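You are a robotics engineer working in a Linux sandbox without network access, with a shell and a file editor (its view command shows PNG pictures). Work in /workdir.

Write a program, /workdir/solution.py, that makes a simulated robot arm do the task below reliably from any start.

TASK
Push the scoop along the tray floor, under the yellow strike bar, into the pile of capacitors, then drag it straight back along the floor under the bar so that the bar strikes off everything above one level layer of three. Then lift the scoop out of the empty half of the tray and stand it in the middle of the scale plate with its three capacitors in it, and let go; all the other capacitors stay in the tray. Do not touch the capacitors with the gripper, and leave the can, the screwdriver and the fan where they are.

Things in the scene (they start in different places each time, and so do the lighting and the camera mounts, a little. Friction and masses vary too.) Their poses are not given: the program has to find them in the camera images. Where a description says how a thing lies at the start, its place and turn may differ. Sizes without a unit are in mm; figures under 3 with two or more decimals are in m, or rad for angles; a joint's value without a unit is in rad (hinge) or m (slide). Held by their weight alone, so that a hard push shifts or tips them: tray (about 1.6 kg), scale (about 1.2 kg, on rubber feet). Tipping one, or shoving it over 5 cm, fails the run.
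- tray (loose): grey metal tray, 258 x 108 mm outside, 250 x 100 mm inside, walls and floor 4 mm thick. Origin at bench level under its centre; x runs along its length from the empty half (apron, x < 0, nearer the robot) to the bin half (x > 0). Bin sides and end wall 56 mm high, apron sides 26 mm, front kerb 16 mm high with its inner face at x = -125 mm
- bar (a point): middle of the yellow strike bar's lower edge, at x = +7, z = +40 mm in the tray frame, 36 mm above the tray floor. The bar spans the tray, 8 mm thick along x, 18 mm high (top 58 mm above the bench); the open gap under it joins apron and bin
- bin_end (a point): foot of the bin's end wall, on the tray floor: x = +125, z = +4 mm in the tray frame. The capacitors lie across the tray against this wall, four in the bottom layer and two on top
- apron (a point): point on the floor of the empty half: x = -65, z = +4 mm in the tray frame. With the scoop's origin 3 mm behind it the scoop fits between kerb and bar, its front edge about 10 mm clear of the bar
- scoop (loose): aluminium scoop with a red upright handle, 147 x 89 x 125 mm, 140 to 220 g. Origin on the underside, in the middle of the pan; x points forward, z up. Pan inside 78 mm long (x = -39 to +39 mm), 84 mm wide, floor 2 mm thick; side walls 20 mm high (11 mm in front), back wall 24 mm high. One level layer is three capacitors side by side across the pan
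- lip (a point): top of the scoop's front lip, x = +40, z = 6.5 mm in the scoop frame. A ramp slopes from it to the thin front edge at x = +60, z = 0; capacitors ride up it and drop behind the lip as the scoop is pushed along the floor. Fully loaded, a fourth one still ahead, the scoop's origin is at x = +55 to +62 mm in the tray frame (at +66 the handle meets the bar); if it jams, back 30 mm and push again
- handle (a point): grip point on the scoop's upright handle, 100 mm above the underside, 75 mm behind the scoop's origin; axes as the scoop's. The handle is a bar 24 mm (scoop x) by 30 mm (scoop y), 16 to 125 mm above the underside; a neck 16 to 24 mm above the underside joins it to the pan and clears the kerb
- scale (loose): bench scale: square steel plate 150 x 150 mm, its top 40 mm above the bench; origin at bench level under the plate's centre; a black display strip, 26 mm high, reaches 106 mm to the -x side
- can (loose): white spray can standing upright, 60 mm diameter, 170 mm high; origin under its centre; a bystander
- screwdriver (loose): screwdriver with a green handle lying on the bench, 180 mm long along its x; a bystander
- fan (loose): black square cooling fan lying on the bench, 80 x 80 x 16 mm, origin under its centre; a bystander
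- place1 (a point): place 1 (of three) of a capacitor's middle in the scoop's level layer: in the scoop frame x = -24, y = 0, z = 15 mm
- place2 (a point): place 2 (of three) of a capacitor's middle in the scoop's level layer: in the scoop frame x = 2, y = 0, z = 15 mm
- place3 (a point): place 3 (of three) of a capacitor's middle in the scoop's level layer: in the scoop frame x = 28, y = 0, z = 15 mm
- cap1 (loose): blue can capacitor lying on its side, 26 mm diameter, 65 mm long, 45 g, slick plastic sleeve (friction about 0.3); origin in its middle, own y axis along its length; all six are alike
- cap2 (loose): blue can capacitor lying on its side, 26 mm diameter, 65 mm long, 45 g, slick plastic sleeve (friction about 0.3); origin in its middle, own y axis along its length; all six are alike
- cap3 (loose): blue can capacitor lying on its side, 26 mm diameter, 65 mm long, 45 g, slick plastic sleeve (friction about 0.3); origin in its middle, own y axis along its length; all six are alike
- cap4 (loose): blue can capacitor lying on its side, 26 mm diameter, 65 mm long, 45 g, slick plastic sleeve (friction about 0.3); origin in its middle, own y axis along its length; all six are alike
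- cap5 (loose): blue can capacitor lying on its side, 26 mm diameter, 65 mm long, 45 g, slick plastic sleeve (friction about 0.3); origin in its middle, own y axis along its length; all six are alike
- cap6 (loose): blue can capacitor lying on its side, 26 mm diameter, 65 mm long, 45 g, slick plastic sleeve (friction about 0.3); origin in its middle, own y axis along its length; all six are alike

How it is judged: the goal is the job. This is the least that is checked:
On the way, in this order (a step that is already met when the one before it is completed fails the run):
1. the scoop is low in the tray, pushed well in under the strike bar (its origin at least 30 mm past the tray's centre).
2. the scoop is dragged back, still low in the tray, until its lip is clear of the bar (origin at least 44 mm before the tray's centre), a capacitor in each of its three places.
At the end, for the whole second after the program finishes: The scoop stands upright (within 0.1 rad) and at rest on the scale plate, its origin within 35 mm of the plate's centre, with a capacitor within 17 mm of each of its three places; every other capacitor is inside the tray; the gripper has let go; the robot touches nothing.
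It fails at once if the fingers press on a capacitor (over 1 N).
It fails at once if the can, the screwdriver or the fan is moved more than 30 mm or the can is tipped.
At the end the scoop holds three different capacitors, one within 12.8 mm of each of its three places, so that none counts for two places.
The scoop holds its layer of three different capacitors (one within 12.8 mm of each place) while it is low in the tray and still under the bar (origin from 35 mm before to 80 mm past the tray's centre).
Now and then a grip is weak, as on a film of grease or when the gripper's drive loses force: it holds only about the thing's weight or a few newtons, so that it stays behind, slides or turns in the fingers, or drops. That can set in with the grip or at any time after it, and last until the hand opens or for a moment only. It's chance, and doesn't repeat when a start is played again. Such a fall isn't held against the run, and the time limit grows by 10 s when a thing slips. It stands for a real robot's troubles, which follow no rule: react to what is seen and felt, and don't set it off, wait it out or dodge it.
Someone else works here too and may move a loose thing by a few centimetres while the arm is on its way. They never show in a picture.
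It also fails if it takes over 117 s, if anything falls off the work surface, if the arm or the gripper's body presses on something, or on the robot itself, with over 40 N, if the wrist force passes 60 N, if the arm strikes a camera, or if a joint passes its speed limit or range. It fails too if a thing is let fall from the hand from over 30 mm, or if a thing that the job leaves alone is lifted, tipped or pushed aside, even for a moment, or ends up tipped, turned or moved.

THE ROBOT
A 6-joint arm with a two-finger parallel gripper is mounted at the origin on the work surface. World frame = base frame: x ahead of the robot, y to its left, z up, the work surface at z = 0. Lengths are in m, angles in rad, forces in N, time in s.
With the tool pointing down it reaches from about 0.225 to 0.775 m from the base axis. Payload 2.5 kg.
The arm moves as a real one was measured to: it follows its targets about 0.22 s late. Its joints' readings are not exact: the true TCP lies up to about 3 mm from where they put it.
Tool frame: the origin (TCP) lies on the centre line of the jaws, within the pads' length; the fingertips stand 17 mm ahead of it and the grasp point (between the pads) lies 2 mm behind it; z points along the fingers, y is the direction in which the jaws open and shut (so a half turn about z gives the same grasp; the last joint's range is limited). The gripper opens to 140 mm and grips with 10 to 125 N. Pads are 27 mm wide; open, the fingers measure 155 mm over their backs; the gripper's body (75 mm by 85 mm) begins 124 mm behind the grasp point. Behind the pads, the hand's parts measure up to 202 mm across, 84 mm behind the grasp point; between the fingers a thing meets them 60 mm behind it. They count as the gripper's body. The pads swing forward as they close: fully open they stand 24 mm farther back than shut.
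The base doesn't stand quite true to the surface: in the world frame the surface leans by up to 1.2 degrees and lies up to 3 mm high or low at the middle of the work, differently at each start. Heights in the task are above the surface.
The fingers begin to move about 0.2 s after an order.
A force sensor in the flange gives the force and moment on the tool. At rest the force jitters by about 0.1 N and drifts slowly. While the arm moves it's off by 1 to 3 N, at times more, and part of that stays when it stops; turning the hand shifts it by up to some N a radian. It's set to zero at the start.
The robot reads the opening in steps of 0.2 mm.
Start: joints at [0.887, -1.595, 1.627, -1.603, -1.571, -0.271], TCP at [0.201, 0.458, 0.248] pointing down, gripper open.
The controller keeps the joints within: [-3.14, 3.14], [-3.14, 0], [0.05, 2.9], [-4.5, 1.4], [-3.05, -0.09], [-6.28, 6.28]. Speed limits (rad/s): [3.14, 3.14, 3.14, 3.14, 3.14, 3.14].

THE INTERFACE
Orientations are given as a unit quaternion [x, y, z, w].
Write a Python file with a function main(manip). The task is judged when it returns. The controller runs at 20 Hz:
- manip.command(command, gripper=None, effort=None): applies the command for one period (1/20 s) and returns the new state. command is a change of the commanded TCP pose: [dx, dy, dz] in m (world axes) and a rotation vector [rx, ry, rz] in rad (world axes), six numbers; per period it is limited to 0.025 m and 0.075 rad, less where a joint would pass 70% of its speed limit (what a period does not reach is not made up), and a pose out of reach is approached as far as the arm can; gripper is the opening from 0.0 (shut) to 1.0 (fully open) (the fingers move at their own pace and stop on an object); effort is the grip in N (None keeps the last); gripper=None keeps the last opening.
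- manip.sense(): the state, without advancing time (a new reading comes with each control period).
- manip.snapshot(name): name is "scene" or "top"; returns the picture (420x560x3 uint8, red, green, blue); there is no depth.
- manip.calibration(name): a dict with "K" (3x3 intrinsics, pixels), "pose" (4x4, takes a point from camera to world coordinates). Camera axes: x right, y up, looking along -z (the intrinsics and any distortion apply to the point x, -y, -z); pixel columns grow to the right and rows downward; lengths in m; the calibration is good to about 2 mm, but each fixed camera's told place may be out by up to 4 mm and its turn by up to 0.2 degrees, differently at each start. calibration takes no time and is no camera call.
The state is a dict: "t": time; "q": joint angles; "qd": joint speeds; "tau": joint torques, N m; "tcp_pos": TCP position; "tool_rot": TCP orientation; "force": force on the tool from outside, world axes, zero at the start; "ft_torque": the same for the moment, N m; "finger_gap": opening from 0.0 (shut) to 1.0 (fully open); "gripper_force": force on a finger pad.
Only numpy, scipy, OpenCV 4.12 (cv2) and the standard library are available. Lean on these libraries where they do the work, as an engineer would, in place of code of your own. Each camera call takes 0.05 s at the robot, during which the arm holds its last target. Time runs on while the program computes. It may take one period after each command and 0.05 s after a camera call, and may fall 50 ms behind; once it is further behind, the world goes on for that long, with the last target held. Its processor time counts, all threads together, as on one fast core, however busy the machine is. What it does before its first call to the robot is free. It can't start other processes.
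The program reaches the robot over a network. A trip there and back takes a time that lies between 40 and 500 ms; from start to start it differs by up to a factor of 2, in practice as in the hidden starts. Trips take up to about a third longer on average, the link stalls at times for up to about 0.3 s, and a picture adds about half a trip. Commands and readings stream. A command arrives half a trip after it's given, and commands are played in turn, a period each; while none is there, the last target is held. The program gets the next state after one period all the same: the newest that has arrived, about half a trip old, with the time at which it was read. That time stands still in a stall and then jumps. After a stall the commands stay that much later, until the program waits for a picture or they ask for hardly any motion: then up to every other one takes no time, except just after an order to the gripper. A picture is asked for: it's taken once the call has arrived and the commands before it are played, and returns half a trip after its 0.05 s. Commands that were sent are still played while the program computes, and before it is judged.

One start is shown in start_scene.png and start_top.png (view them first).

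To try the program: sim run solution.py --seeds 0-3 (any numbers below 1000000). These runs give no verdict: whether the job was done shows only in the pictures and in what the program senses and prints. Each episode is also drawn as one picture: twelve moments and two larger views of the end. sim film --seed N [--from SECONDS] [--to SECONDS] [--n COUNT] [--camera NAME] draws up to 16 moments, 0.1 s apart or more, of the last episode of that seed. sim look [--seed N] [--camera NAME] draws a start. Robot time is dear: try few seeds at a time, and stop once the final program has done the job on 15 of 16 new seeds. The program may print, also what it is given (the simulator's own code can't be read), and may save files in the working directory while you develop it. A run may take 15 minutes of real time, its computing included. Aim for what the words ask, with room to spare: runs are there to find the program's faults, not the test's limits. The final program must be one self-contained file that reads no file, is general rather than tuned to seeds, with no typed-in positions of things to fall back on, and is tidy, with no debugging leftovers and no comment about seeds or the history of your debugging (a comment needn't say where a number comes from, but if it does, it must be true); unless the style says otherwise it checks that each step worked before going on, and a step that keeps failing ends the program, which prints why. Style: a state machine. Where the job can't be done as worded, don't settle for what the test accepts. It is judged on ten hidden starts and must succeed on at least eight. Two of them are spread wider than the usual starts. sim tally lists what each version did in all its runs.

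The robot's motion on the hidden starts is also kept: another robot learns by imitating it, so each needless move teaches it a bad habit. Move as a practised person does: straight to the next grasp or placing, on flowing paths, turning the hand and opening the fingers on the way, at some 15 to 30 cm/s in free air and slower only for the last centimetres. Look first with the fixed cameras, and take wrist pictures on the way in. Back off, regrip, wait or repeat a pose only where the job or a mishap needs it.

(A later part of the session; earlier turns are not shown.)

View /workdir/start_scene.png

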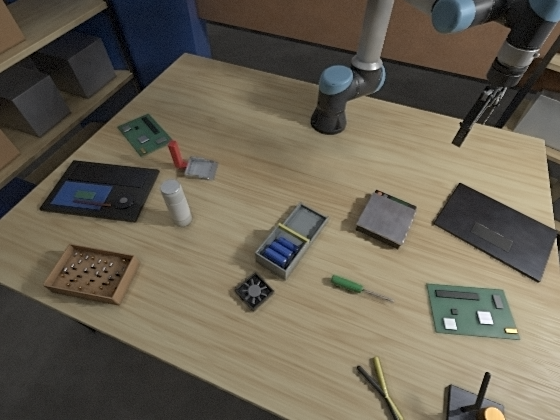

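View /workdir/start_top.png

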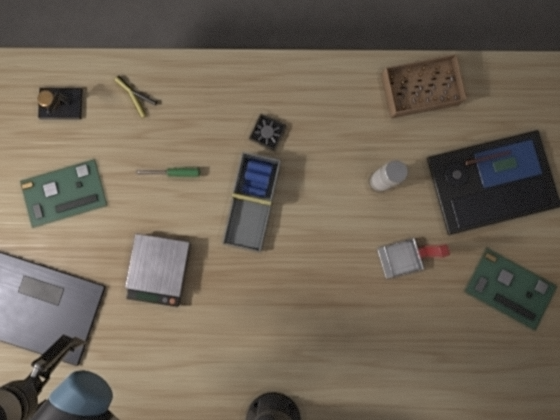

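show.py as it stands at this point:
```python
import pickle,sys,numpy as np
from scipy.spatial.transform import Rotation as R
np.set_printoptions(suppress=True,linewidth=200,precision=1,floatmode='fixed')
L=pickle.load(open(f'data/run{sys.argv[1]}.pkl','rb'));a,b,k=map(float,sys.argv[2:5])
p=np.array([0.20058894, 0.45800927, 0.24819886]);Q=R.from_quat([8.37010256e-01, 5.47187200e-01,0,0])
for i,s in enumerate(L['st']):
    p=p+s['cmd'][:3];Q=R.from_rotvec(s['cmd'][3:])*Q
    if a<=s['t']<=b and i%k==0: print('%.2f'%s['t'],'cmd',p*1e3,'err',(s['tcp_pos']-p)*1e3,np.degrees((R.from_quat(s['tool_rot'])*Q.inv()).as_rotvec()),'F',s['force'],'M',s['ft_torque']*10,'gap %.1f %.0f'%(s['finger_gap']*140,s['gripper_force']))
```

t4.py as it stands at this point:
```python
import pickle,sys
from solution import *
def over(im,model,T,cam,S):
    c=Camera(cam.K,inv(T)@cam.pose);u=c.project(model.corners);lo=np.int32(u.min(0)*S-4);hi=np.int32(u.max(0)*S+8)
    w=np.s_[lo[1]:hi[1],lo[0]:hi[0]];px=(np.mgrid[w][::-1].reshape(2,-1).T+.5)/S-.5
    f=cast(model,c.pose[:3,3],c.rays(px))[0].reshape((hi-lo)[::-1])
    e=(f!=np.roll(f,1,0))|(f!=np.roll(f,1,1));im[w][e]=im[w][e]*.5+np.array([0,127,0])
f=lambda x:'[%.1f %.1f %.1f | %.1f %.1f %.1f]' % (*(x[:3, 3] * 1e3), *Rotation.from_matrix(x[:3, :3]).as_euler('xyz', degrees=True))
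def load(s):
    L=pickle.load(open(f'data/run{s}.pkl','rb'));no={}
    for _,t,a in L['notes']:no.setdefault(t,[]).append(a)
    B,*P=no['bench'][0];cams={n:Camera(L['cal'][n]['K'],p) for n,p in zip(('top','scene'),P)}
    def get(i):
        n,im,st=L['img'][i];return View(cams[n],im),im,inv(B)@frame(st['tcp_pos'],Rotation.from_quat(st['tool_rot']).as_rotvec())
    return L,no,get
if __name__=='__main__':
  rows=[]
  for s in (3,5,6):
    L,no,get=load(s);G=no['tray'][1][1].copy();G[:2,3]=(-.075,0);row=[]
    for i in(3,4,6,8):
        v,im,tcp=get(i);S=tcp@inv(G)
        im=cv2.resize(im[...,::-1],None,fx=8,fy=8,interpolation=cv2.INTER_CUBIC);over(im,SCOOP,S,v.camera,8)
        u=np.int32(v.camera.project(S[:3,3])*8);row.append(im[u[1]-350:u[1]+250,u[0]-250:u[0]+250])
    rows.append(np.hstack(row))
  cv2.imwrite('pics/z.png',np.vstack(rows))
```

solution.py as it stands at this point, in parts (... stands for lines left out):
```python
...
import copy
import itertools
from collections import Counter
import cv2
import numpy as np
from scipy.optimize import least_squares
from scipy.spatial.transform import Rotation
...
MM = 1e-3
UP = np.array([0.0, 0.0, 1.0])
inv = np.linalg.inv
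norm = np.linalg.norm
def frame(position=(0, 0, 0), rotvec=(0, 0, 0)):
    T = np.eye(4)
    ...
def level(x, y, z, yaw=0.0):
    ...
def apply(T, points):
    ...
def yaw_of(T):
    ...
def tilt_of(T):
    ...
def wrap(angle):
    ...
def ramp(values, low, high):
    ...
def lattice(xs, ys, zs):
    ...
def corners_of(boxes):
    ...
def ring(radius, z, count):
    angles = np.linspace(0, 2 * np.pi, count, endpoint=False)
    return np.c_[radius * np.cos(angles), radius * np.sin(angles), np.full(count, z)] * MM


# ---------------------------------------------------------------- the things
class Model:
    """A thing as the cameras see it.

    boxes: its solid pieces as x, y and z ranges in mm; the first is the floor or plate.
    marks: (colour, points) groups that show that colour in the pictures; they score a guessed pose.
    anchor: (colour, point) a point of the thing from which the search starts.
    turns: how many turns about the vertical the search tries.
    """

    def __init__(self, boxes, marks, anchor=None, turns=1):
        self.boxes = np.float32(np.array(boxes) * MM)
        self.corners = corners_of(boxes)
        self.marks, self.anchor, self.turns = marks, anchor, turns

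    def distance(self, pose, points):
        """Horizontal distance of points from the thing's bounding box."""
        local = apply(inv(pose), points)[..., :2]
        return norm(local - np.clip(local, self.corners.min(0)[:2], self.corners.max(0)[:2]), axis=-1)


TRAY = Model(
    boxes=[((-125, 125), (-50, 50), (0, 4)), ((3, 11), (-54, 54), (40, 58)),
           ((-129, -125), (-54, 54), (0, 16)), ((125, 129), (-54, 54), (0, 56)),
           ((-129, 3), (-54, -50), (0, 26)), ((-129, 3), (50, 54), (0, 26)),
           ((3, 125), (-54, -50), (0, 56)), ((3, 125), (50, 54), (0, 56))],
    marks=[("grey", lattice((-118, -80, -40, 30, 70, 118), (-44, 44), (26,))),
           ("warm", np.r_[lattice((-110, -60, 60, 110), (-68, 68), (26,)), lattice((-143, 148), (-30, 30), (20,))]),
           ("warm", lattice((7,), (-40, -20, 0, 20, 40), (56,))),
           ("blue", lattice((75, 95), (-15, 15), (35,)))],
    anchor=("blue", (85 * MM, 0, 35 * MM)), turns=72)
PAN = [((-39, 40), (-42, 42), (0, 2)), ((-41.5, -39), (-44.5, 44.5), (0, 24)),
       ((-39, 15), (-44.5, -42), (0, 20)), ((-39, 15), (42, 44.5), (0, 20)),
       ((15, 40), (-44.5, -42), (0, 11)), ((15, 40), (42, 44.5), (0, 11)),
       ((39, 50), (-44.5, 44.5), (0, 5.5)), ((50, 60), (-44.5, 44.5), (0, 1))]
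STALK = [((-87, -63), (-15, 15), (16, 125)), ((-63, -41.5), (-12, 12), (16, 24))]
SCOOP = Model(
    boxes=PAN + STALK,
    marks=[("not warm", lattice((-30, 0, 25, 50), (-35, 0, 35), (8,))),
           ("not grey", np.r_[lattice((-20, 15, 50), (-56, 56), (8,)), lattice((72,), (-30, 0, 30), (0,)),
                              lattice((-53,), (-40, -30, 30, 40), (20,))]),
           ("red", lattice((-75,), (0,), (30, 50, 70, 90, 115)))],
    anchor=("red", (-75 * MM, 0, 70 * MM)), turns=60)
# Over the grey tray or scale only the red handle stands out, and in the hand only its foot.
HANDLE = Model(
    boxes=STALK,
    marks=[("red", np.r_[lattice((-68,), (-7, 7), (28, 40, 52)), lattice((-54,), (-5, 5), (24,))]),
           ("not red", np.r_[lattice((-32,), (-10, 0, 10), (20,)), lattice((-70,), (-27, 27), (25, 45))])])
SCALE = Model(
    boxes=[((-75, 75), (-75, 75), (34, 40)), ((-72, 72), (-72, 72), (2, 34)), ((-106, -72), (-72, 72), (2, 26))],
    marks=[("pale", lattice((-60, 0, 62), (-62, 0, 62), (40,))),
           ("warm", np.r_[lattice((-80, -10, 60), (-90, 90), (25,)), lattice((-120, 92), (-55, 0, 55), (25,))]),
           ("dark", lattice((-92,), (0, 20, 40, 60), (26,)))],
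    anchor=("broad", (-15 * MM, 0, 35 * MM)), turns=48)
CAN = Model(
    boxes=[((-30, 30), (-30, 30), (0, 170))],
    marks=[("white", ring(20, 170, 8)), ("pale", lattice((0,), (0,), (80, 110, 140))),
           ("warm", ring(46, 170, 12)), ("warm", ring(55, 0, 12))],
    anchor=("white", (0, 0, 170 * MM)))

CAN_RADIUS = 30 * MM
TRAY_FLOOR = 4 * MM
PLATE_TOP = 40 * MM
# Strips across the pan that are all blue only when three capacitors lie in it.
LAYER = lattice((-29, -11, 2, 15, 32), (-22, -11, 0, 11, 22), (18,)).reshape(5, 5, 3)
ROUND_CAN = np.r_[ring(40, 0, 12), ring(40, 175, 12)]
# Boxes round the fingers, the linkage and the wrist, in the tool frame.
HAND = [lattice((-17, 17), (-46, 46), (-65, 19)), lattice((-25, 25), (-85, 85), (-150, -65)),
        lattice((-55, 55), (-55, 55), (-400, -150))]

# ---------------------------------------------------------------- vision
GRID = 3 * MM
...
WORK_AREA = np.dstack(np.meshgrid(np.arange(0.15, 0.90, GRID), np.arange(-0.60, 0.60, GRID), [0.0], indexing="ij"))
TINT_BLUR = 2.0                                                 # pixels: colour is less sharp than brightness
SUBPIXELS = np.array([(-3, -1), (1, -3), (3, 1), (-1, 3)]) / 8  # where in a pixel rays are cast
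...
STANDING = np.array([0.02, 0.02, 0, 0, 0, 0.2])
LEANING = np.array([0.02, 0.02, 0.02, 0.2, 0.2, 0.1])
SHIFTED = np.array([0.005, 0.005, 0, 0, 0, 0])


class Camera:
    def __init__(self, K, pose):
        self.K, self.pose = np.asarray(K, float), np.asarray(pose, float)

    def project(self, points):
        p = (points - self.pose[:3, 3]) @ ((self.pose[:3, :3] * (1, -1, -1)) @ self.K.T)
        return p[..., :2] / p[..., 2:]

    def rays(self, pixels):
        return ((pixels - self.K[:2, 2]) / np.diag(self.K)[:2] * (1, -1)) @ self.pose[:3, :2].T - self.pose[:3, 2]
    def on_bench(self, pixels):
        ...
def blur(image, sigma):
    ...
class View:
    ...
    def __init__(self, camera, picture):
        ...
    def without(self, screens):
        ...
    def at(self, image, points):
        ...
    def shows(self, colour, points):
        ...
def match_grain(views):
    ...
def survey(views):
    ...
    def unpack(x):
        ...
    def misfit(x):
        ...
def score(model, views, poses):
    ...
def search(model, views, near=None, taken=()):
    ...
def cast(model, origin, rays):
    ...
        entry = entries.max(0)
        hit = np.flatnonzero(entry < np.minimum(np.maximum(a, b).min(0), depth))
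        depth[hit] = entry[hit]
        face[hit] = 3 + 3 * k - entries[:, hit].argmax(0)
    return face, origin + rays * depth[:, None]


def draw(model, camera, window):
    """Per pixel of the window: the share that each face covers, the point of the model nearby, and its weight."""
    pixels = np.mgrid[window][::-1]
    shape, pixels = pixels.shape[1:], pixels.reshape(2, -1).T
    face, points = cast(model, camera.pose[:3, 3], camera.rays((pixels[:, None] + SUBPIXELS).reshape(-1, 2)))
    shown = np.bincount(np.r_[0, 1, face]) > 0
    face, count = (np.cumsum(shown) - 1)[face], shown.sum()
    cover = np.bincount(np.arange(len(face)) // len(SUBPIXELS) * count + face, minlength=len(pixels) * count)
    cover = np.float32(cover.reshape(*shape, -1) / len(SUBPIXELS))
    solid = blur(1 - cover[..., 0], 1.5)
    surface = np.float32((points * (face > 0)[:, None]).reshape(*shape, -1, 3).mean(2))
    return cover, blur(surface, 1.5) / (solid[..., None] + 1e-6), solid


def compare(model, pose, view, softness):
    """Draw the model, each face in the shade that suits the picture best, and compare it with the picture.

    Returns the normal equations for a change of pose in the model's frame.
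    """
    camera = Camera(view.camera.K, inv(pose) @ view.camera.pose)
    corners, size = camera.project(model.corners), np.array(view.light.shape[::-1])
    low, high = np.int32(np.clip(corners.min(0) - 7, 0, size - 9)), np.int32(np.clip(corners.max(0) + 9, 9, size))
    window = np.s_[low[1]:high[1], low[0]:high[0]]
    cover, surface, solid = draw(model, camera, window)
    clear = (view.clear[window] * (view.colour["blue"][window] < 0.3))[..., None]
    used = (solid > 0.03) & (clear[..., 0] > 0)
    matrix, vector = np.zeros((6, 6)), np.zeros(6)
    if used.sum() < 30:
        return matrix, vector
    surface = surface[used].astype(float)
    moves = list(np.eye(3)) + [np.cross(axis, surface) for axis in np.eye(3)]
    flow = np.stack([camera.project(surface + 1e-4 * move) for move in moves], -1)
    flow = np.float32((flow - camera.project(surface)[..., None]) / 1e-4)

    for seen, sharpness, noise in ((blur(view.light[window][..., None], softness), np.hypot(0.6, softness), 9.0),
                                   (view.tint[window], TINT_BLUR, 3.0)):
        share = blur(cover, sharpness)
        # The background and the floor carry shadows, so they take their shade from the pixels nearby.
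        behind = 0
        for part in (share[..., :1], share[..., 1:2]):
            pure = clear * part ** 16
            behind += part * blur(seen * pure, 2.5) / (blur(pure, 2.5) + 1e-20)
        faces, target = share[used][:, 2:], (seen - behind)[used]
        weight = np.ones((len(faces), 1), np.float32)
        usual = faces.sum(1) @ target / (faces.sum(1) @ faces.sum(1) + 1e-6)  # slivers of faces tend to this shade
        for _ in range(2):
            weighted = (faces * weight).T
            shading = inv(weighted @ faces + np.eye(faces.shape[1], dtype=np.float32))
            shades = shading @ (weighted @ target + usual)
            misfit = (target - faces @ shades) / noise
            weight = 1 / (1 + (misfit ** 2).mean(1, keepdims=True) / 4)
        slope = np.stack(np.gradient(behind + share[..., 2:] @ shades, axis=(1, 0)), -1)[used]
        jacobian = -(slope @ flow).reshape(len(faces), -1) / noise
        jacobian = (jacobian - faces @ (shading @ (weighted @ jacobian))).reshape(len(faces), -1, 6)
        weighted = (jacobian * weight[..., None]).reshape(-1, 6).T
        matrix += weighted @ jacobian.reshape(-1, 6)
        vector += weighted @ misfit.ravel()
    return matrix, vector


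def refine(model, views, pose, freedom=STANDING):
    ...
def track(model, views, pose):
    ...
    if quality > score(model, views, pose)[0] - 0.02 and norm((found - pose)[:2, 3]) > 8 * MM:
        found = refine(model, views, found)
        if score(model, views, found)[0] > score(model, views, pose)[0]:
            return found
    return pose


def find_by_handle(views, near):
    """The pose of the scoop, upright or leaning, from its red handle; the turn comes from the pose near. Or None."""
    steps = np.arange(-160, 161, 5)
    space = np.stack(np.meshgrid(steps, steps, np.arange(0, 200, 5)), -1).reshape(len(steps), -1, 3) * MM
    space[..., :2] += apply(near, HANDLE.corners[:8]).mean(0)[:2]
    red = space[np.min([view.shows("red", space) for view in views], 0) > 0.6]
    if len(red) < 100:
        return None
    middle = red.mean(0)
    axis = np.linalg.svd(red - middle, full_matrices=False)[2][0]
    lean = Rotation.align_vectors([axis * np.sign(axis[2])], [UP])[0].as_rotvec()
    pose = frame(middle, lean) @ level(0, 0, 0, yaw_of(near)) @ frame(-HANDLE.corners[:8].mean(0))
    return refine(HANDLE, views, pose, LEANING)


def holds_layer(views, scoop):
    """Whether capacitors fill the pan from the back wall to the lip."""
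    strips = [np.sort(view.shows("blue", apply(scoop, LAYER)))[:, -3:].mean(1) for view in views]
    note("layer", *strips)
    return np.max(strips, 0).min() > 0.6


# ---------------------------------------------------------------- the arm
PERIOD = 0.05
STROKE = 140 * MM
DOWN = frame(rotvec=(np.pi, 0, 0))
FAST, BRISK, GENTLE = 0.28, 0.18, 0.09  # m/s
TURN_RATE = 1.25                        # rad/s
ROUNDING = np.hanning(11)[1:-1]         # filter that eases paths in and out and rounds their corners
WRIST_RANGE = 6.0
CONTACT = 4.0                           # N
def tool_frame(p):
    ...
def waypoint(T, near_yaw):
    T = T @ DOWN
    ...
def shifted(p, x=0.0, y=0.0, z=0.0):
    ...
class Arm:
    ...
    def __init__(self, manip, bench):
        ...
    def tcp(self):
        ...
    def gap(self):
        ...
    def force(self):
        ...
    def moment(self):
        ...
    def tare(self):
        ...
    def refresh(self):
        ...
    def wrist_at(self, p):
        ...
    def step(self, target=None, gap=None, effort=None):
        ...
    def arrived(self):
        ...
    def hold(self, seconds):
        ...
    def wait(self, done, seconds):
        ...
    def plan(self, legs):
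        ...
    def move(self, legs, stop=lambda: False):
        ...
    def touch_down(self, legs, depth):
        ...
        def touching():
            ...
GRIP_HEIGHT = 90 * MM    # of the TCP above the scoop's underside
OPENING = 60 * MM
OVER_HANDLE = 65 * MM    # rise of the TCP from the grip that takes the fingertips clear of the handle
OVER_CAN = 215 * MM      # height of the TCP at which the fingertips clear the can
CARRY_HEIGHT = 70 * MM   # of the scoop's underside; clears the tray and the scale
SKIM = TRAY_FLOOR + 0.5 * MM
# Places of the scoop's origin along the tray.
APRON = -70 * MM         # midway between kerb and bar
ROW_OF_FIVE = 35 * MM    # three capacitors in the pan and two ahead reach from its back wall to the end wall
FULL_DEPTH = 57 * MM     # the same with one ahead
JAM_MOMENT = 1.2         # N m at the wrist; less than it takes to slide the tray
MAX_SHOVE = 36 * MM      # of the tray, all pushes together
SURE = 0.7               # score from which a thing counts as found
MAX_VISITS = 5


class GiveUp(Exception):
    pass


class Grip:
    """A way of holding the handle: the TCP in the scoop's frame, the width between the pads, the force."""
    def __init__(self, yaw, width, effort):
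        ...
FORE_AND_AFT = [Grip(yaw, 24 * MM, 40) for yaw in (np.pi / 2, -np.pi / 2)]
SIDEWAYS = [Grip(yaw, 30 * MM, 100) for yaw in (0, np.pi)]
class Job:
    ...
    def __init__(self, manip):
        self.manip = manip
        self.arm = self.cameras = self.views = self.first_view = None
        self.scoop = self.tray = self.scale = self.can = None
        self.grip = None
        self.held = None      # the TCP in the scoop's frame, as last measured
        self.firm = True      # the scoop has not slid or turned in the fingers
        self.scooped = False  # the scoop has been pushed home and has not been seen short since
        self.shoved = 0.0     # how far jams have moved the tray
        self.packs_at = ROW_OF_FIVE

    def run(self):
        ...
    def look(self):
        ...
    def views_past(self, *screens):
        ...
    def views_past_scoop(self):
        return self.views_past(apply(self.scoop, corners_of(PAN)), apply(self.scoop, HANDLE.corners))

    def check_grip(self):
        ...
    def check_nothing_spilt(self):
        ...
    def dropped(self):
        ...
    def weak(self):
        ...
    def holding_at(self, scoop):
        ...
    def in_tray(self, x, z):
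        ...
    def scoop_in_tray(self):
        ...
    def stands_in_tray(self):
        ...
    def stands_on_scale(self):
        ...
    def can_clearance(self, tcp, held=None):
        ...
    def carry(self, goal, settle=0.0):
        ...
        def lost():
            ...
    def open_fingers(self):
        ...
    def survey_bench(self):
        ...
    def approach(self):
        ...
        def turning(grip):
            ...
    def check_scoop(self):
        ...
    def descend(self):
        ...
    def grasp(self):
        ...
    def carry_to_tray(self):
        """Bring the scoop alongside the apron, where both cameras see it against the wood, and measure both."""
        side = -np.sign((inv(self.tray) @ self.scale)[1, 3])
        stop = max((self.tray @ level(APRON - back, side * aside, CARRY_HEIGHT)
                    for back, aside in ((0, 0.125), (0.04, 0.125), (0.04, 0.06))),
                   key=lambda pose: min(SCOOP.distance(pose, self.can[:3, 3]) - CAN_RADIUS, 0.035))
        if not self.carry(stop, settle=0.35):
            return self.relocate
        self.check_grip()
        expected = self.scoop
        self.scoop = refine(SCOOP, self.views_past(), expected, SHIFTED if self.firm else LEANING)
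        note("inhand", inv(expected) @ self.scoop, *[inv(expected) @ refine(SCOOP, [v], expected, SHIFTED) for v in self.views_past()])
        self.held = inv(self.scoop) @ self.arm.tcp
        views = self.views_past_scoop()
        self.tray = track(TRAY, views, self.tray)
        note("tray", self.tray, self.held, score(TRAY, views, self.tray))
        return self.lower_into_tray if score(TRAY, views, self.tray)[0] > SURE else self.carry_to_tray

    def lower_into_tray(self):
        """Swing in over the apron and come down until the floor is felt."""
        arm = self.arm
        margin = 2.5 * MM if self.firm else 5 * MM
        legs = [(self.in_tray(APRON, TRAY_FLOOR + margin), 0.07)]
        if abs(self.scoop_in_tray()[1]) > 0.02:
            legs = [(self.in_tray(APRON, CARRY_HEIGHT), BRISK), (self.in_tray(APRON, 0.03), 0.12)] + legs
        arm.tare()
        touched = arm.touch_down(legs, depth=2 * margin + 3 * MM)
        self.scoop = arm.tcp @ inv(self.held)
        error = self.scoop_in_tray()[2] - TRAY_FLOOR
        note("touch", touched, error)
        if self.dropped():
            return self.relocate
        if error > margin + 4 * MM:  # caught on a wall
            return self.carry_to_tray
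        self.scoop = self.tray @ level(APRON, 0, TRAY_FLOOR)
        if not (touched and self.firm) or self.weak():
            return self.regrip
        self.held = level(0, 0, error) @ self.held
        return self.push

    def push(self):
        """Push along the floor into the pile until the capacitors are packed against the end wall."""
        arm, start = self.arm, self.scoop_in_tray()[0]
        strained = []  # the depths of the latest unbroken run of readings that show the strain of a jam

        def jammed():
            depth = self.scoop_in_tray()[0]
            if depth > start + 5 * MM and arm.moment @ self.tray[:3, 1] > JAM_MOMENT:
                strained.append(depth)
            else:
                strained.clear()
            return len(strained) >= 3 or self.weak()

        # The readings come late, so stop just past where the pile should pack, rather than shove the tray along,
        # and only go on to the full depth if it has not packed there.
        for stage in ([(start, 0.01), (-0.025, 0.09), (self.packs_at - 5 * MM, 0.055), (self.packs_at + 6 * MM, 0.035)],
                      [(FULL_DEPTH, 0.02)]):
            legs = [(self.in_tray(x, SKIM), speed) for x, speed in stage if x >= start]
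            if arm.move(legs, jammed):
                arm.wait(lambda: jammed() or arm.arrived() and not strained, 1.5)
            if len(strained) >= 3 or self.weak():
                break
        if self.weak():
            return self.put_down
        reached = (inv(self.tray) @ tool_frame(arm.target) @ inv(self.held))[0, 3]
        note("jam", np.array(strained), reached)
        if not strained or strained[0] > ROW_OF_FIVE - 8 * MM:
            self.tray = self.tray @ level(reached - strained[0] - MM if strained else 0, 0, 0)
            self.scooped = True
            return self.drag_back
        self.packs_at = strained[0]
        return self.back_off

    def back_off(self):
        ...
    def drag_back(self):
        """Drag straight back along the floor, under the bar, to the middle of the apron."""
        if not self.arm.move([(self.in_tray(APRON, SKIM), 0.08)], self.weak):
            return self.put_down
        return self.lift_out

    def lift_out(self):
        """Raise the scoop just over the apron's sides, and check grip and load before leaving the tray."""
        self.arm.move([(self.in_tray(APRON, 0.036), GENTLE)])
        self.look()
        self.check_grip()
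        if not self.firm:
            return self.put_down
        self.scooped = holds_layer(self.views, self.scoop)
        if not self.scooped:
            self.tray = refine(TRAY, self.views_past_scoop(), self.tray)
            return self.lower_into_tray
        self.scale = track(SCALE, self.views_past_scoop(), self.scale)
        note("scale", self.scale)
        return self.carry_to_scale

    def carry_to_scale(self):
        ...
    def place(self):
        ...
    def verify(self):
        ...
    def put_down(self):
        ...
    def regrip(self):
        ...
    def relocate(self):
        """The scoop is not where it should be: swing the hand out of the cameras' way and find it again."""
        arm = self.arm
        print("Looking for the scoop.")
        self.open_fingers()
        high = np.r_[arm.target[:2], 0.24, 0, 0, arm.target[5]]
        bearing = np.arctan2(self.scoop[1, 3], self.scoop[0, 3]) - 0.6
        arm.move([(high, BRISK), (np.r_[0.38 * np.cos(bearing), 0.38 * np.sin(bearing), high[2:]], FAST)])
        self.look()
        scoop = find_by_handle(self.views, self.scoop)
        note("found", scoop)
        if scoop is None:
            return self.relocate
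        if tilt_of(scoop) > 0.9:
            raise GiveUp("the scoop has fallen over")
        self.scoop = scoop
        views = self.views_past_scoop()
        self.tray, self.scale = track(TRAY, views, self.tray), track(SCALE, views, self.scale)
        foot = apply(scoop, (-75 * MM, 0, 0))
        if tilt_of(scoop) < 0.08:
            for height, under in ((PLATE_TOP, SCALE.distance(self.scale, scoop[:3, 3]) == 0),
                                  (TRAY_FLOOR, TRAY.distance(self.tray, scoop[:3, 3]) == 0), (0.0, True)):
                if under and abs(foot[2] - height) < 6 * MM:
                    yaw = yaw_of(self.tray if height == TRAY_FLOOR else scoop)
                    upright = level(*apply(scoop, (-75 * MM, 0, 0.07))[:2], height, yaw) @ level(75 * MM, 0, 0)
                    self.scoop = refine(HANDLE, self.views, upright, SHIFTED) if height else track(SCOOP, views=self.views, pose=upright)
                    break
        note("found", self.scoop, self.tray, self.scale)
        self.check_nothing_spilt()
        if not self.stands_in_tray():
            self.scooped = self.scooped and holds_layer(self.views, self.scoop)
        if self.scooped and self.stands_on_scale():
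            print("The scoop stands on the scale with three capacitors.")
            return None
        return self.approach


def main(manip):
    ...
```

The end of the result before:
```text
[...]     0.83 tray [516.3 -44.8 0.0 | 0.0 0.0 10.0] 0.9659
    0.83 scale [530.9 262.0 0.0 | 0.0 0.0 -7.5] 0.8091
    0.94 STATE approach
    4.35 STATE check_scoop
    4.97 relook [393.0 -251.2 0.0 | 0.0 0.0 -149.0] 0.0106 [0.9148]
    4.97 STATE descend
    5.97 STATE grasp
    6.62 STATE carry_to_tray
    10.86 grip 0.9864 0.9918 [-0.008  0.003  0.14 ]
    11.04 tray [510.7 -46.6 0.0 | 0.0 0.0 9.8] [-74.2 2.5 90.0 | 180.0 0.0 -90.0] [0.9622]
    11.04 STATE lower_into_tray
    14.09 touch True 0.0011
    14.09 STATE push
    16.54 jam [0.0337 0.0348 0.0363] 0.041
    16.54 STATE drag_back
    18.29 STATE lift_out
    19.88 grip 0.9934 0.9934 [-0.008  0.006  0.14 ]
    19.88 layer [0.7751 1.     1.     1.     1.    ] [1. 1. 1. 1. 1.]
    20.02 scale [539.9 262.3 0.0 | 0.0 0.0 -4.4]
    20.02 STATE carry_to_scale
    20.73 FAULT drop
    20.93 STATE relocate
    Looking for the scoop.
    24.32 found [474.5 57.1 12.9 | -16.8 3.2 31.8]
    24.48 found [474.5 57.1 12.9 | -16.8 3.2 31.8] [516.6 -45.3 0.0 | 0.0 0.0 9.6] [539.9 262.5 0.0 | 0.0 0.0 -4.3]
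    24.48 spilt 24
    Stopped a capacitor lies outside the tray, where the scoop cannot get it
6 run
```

```bash
cd /workdir; python3 show.py 4 15.9 17.4 1 | cut -c1-6,75-170; cat > t11.py <<'E'
from t4 import *
rows=[]
for s,ks in ((6,(0,1,2,3)),(8,(0,))):
  L,no,get=load(s);ts=[t for t,g,a in L['notes'] if g=='found'][::2]
  for k in ks:
    i=max(j for j,x in enumerate(L['img']) if x[2]['t']<=ts[k]);S=no['found'][2*k][0];col=[]
    for j in(i-1,i):
        w,im,tcp=get(j);im=cv2.resize(im[...,::-1],None,fx=5,fy=5,interpolation=cv2.INTER_CUBIC);over(im,HANDLE,S,w.camera,5);u=np.int32(w.camera.project(S[:3,3])*5);col.append(im[u[1]-260:u[1]+240,u[0]-200:u[0]+200])
    rows.append(np.vstack(col));print(s,i)
cv2.imwrite('pics/z.png',np.hstack(rows))
E
python3 t11.py; cp data/run6.pkl data/run106.pkl; cp data/run8.pkl data/run108.pkl;cp data/run7.pkl data/run107.pkl;cp data/run3.pkl data/run103.pkl
```

View /workdir/pics/z.png

```text
15.91 1.5  5.7] M [ 4.7 19.2  0.1] gap 23.4 41
15.96 1.2  3.5] M [ 3.8 12.2  0.6] gap 23.4 41
16.02 0.1 -0.5] M [ 1.1 -1.4  0.7] gap 23.4 41
16.06 3 -0.8 -0.7] M [-0.7 -3.5  0.3] gap 23.4 40
16.11 0.5 -1.5] M [-0.6 -3.1  0.3] gap 23.4 40
16.16 4 -0.5 -1.3] M [-0.6 -2.8  0.1] gap 23.4 40
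16.21 7 -0.3 -1.4] M [-0.4 -2.7  0.3] gap 23.4 40
16.26 7 -1.1 -1.9] M [-0.4 -2.2  0.2] gap 23.4 40
16.31 7 -1.0 -1.7] M [-0.5 -2.2  0.2] gap 23.4 40
16.36 2 -0.5 -1.7] M [-0.3 -1.8  0.1] gap 23.4 40
16.42 2 -0.2 -1.1] M [-0.2 -1.5  0.2] gap 23.4 40
16.46 9 -0.5 -1.2] M [-0.5 -3.2  0.2] gap 23.4 41
16.51 7 -0.1 -1.6] M [-0.4 -2.1  0.1] gap 23.4 41
16.56 3 -1.0 -1.3] M [-0.3 -2.0  0.1] gap 23.7 14
16.61 4 -1.4 -1.0] M [-0.7 -2.8  0.1] gap 23.9 11
16.66 1 -0.8 -1.0] M [-0.8 -3.2  0.1] gap 23.9 10
16.71 3 -1.1 -1.1] M [-0.8 -3.0  0.1] gap 23.9 10
16.76 1 -0.6 -1.3] M [-0.8 -2.9  0.1] gap 23.9 10
16.81 5 -0.5 -0.6] M [-0.7 -3.0  0.2] gap 23.9 10
16.86 8 -0.4 -0.9] M [-0.8 -2.9  0.1] gap 23.9 10
16.92 9 -0.7 -0.8] M [-0.6 -2.6  0.1] gap 23.9 10
16.96 1 -0.4 -0.2] M [-0.7 -2.3  0.1] gap 23.9 10
17.02 0 -0.4 -0.9] M [-0.5 -2.3  0.2] gap 23.9 10
17.06 2 -0.1 -1.0] M [-0.5 -2.1  0.1] gap 23.9 10
17.11 0 -0.4 -0.6] M [-0.7 -2.6  0.0] gap 23.2 46
17.16 1 -0.5 -0.2] M [-1.0 -3.5  0.1] gap 23.2 46
17.21 5 -0.8 -0.2] M [-1.0 -3.9  0.2] gap 23.2 46
17.27 5 -1.1 -0.5] M [-1.0 -4.0  0.1] gap 23.2 46
17.32 5 -0.6  0.1] M [-1.1 -4.1  0.1] gap 23.2 46
17.36 7 -0.3 -0.2] M [-1.0 -4.3  0.0] gap 23.2 46
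6 8
6 14
6 16
6 18
8 8
```

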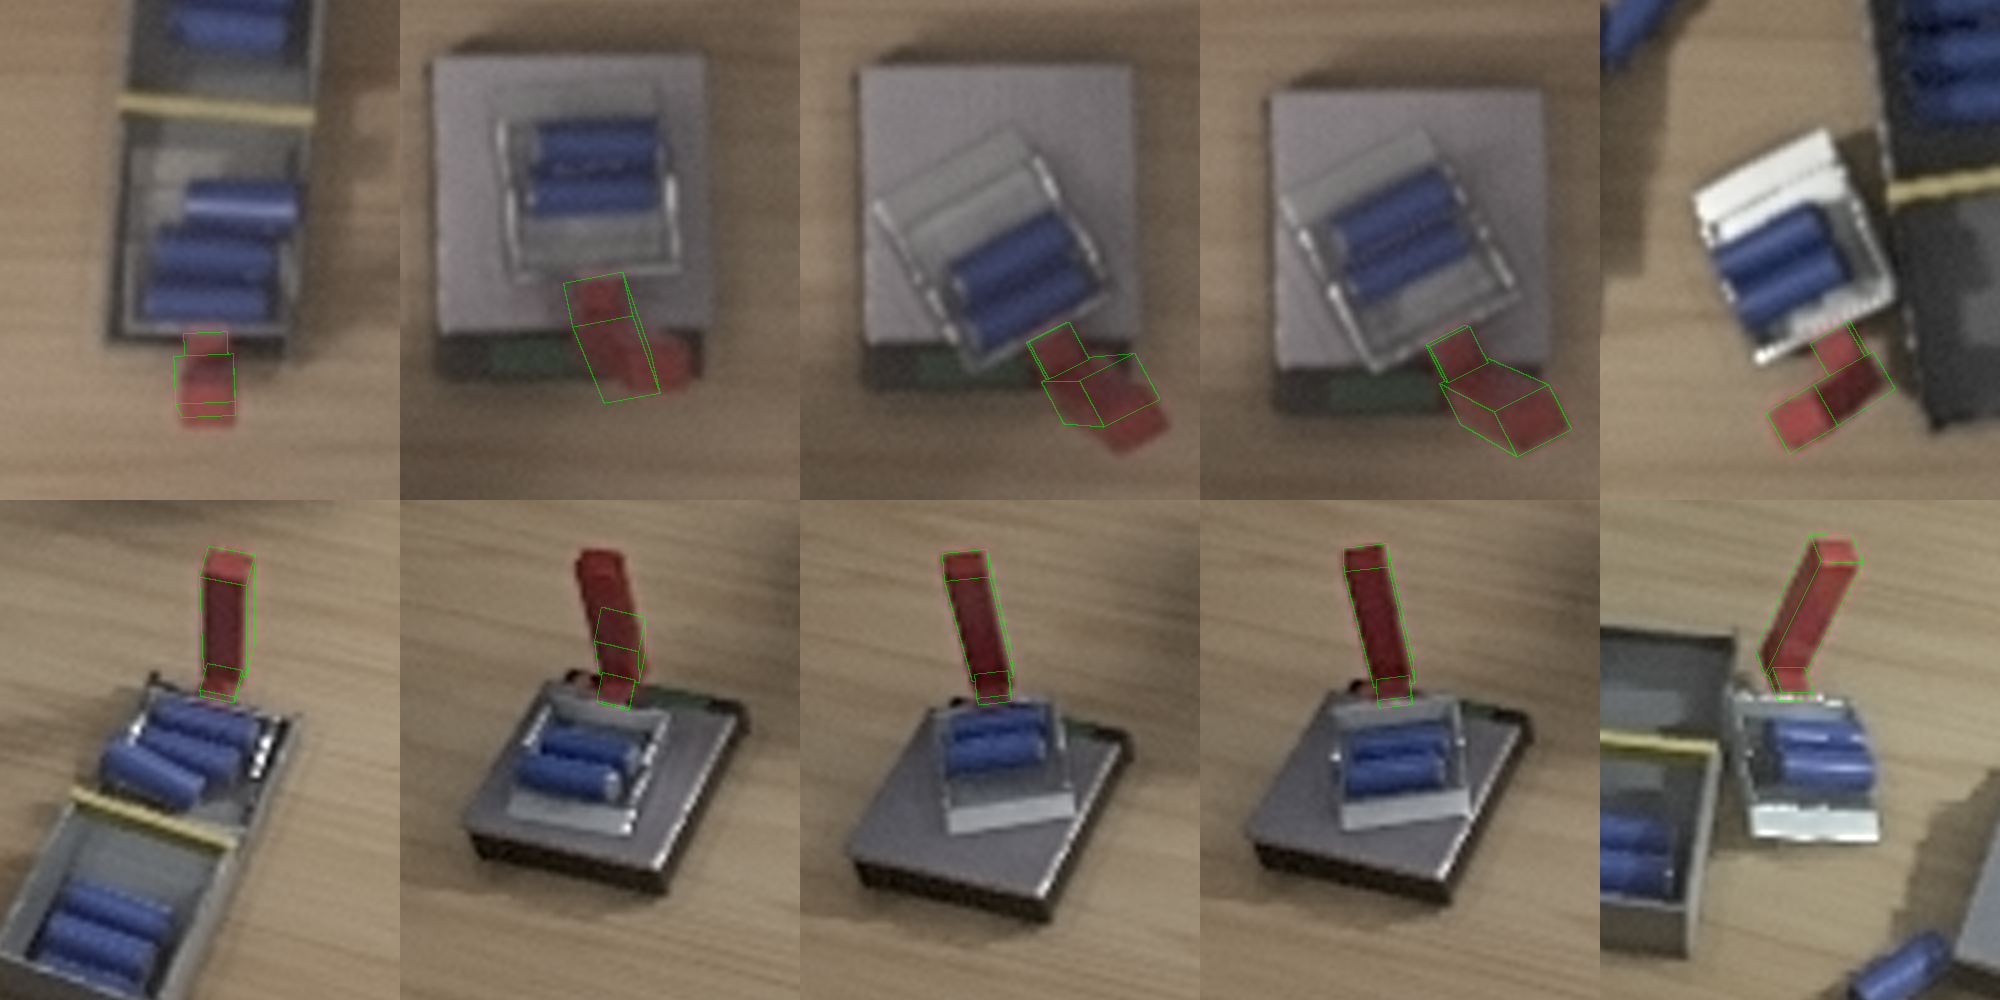

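```bash
cd /workdir; python3 - <<'E'
s=open('solution.py').read()
def rep(a,b):
    global s
    assert a in s,a
    s=s.replace(a,b)
rep("    boxes=STALK,\n","    boxes=[((0, 0), (0, 0), (0, 0))] + STALK,\n")
rep("STALK = [((-87, -63), (-15, 15), (16, 125)), ((-63, -41.5), (-12, 12), (16, 24))]\n","STALK = [((-87, -63), (-15, 15), (16, 125)), ((-63, -41.5), (-12, 12), (16, 24))]\nHANDLE_MIDDLE = np.array([-75, 0, 70]) * MM\n")
rep('anchor=("red", (-75 * MM, 0, 70 * MM))','anchor=("red", HANDLE_MIDDLE)')
rep("the first is the floor or plate.","the first is the floor or plate, if only a point.")
rep("apply(self.scoop, HANDLE.corners))","apply(self.scoop, corners_of(STALK)))")
rep('''def draw(model, camera, window):
    """Per pixel of the window: the share that each face covers, the point of the model nearby, and its weight."""
''','''def draw(model, camera, size):
    """Draw the model for a camera given in its frame.

    Returns the window of the picture, and per pixel of it the share that each face covers, the point of the model
    nearby, and how much of the model there is nearby.
    """
    corners, size = camera.project(model.corners), np.array(size[::-1])
    low, high = np.int32(np.clip(corners.min(0) - 7, 0, size - 9)), np.int32(np.clip(corners.max(0) + 9, 9, size))
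    window = np.s_[low[1]:high[1], low[0]:high[0]]
''')
rep("    return cover, blur(surface","    return window, cover, blur(surface")
a=s.index("    camera = Camera(view.camera.K, inv(pose)");b=s.index("    clear = (view.clear[window]")
s=s[:a]+"    camera = view.camera.seen_from(pose)\n    window, cover, surface, solid = draw(model, camera, view.light.shape)\n"+s[b:]
rep("    def project(self","    def seen_from(self, pose):\n        return Camera(self.K, inv(pose) @ self.pose)\n\n    def project(self")
a=s.index("def find_by_handle");b=s.index("# ---------------------------------------------------------------- the arm")
s=s[:a]+'''def red_overlap(views, scoop):
    """How well the handle of a scoop at this pose covers the red around it, 0 to 1."""
    shares = []
    for view in views:
        window, _, _, solid = draw(HANDLE, view.camera.seen_from(scoop), view.light.shape)
        red = view.colour["red"][window]
        shares.append(np.minimum(solid, red).sum() / (np.maximum(solid, red).sum() + 1e-6))
    return np.mean(shares)


def find_by_handle(views, near):
    """The scoop's pose, upright or leaning, from its red handle; its turn is like that of near. None if unseen."""
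    steps = np.arange(-200, 201, 5)
    space = np.stack(np.meshgrid(steps, steps, np.arange(0, 180, 5)), -1).reshape(len(steps), -1, 3) * MM
    space[..., :2] += apply(near, HANDLE_MIDDLE)[:2]
    red = space[np.min([view.shows("red", space) for view in views], 0) > 0.6]
    if len(red) < 100:
        return None
    middle = red.mean(0)
    axis = np.linalg.svd(red - middle, full_matrices=False)[2][0]
    lean = Rotation.align_vectors([axis * np.sign(axis[2])], [UP])[0].as_rotvec()
    starts = [frame(middle, lean)] + [level(*middle[:2], HANDLE_MIDDLE[2] + height) for height in (0, PLATE_TOP)]
    fits = [start @ level(0, 0, 0, yaw_of(near)) @ frame(-HANDLE_MIDDLE) for start in starts]
    for _ in range(2):
        fits = [refine(HANDLE, views, pose, LEANING) for pose in fits]
    note("fits", *fits, np.array([red_overlap(views, p) for p in fits]))
    return max(fits, key=lambda pose: red_overlap(views, pose))


def holds_layer(views, scoop):
    """Whether capacitors fill the pan from the back wall to the lip."""
    blue = np.max([view.shows("blue", apply(scoop, LAYER)) for view in views], 0)
    note("layer", blue.min(1))
    return blue.min() > 0.5


'''+s[b:]
rep("LAYER = lattice((-29, -11, 2, 15, 32), (-22, -11, 0, 11, 22), (18,)).reshape(5, 5, 3)","LAYER = lattice((-27, -11, 2, 15, 30), (-14, 0, 14), (18,)).reshape(5, 3, 3)\n# Where the scoop comes down in the tray.\nLANDING = lattice(range(-110, -10, 8), (-20, 0, 20), (20,))[None]")
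rep("Strips across the pan that","Points in the pan that")
rep('''        return self.lower_into_tray if score''','''        if np.min([view.shows("blue", apply(self.tray, LANDING)) for view in views], 0).max() > 0.8:
            raise GiveUp("a capacitor lies in the empty half of the tray, where the scoop has to go in")
        return self.lower_into_tray if score''')
rep('''        legs = [(self.in_tray(APRON, TRAY_FLOOR + margin), 0.07)]
        if abs(self.scoop_in_tray()[1]) > 0.02:
            legs = [(self.in_tray(APRON, CARRY_HEIGHT), BRISK), (self.in_tray(APRON, 0.03), 0.12)] + legs
''','''        legs = [(self.in_tray(APRON, CARRY_HEIGHT), BRISK), (self.in_tray(APRON, 0.03), 0.12),
                (self.in_tray(APRON, TRAY_FLOOR + margin), 0.07)]
''')
rep('''            self.tray = refine(TRAY, self.views_past_scoop(), self.tray)
            return self.lower_into_tray
''','''            print("The scoop is short of a full layer.")
            return self.carry_to_tray
''')
rep('''0.08)], self.weak):
            return self.put_down''','''0.08)], self.dropped) or self.weak():
            return self.put_down''')
rep('''        if not strained or strained[0] > ROW_OF_FIVE - 8 * MM:''','''        # On a refill the pile lies flat and packs sooner.
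        if not strained or strained[0] > ROW_OF_FIVE - 8 * MM or self.refill:''')
rep("            self.scooped = True\n","            self.scooped = self.refill = True\n")
rep("        self.shoved = 0.0 ","        self.refill = False   # it has been pushed home before\n        self.shoved = 0.0 ")
rep('''        for stage in ([(start, 0.01), (-0.025, 0.09), (self.packs_at - 5 * MM, 0.055), (self.packs_at + 6 * MM, 0.035)],
                      [(FULL_DEPTH, 0.02)]):
            legs = [(self.in_tray(x, SKIM), speed) for x, speed in stage if x >= start]''','''        packs_at = ROW_OF_FIVE - CAPACITOR if self.refill else self.packs_at
        for stage in ([(start, 0.01), (-0.025, 0.09), (packs_at - 5 * MM, 0.055), (packs_at + 6 * MM, 0.035)],
                      [(FULL_DEPTH, 0.02)]):
            legs = [(self.in_tray(x, SKIM + self.lift), speed) for x, speed in stage if x >= start]''')
rep("CAN_RADIUS =","CAPACITOR = 26 * MM\nCAN_RADIUS =")
rep("        self.packs_at = ROW_OF_FIVE\n","        self.packs_at = ROW_OF_FIVE\n        self.lift = 0.0\n")
rep("        self.packs_at = strained[0]\n","        self.packs_at = strained[0]\n        self.lift = LIFT\n")
rep("MAX_VISITS = 5\n","MAX_VISITS = 5\nLIFT = 0.004\n")
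a=s.index("        foot = apply(scoop");b=s.index('        note("found", self.scoop, self.tray')
s=s[:a]+'''        # If it stands on the plate, the tray's floor or the bench, make use of that.
        grip_point = apply(scoop, HANDLE_MIDDLE)
        height = (PLATE_TOP if SCALE.distance(self.scale, scoop[:3, 3]) == 0 else
                  TRAY_FLOOR if TRAY.distance(self.tray, scoop[:3, 3]) == 0 else 0.0)
        if tilt_of(scoop) < 0.08 and abs(grip_point[2] - HANDLE_MIDDLE[2] - height) < 6 * MM:
            yaw = yaw_of(self.tray if height == TRAY_FLOOR else scoop)
            upright = level(*grip_point[:2], HANDLE_MIDDLE[2] + height, yaw) @ frame(-HANDLE_MIDDLE)
            self.scoop = refine(HANDLE, self.views, upright, SHIFTED) if height else track(SCOOP, self.views, upright)
'''+s[b:]
rep('''        if not self.stands_in_tray():
            self.scooped = self.scooped and holds_layer(self.views, self.scoop)''','''        under_bar = self.stands_in_tray() and (inv(self.tray) @ self.scoop)[0, 3] > APRON + 0.03
        self.scooped = self.scooped and (under_bar or holds_layer(self.views[:1], self.scoop))''')
open('solution.py','w').write(s)
E
cat > t11.py <<'E'
from t4 import *
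import solution,time
np.set_printoptions(precision=2,suppress=True)
solution.note=lambda t,*a:print('   ',t,*[f(x) if x.shape==(4,4) else x for x in a])
rows=[]
for s,ks in ((106,(0,1,2,3)),(108,(0,)),(107,(0,)),(103,(0,))):
  L,no,get=load(s);ts=[t for t,g,a in L['notes'] if g=='found'][::2]
  for k in ks:
    i=max(j for j,x in enumerate(L['img']) if x[2]['t']<=ts[k]);S=no['found'][2*k][0];col=[]
    v=[get(i-1)[0],get(i)[0]];t=time.time();S=find_by_handle(v,level(*S[:3,3],yaw_of(S)+.08));print(s,k,f(S),time.time()-t,holds_layer(v[:1],S))
    for j in(i-1,i):
        w,im,tcp=get(j);im=cv2.resize(im[...,::-1],None,fx=4,fy=4,interpolation=cv2.INTER_CUBIC);over(im,SCOOP,S,w.camera,4);u=np.int32(w.camera.project(S[:3,3])*4);col.append(im[u[1]-210:u[1]+190,u[0]-150:u[0]+150])
    rows.append(np.vstack(col))
cv2.imwrite('pics/z.png',np.hstack(rows))
import glob
for p in sorted(glob.glob('data/run*.pkl')):
    L=pickle.load(open(p,'rb'));w=[(round(s['t'],1),round(s['gripper_force'])) for s in L['st'] if .021<s['finger_gap']*.14<.0255 and s['gripper_force']<25]
    if len(w)>3:print(p,w[0],w[-1],len(w))
E
OMP_NUM_THREADS=1 python3 t11.py
```

View /workdir/pics/z.png

```text
    fits [477.5 -2.6 7.6 | -0.9 10.3 3.6] [482.9 -6.0 3.2 | 0.3 1.1 -0.1] [482.8 -5.9 3.2 | 0.2 1.2 0.2] [0.75 0.77 0.77]
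    layer [1.   1.   1.   0.31 0.01]
106 0 [482.8 -5.9 3.2 | 0.2 1.2 0.2] 0.28499269485473633 False
    fits [342.5 -332.2 -13.8 | -13.4 38.8 20.9] [391.8 -317.3 35.4 | -1.2 1.7 4.6] [391.9 -317.5 35.5 | -1.2 1.7 4.5] [0.57 0.77 0.77]
    layer [0.   0.   1.   0.98 1.  ]
106 1 [391.8 -317.3 35.4 | -1.2 1.7 4.6] 0.32087039947509766 False
    fits [361.9 -309.9 36.5 | -0.8 1.8 31.0] [362.0 -309.9 36.7 | -0.8 1.8 30.9] [361.8 -309.8 36.5 | -0.8 1.8 31.1] [0.79 0.79 0.79]
    layer [1.   1.   1.   0.08 0.  ]
106 2 [362.0 -309.9 36.7 | -0.8 1.8 30.9] 0.3827061653137207 False
    fits [375.4 -306.6 36.4 | -0.3 2.1 27.7] [375.3 -306.6 36.3 | -0.3 2.2 27.7] [375.5 -306.7 36.4 | -0.3 2.1 27.5] [0.77 0.77 0.77]
    layer [0. 0. 1. 1. 1.]
106 3 [375.3 -306.6 36.3 | -0.3 2.2 27.7] 0.31791067123413086 False
    fits [473.2 58.3 11.0 | -16.9 3.9 33.5] [473.1 58.3 11.0 | -16.8 3.9 33.5] [473.1 58.4 11.0 | -16.9 3.9 33.6] [0.77 0.77 0.77]
    layer [0. 1. 1. 1. 0.]
108 0 [473.1 58.3 11.0 | -16.8 3.9 33.5] 0.2826056480407715 False
    fits [432.9 -176.1 -5.3 | 0.5 2.2 40.8] [432.5 -175.9 -5.6 | 0.5 2.3 41.3] [432.6 -175.8 -5.3 | 0.5 2.2 41.2] [0.8 0.8 0.8]
    layer [0. 0. 0. 0. 0.]
107 0 [432.6 -175.8 -5.3 | 0.5 2.2 41.2] 0.364149808883667 False
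    fits [459.6 217.6 -0.0 | -1.5 -0.8 -132.3] [459.5 217.6 -0.1 | -1.5 -0.8 -132.4] [459.7 217.5 -0.0 | -1.5 -0.8 -132.2] [0.78 0.78 0.78]
    layer [0. 0. 0. 0. 0.]
103 0 [459.6 217.6 -0.0 | -1.5 -0.8 -132.3] 0.24299240112304688 False
data/run4.pkl (16.6, 14) (17.1, 10) 11
```

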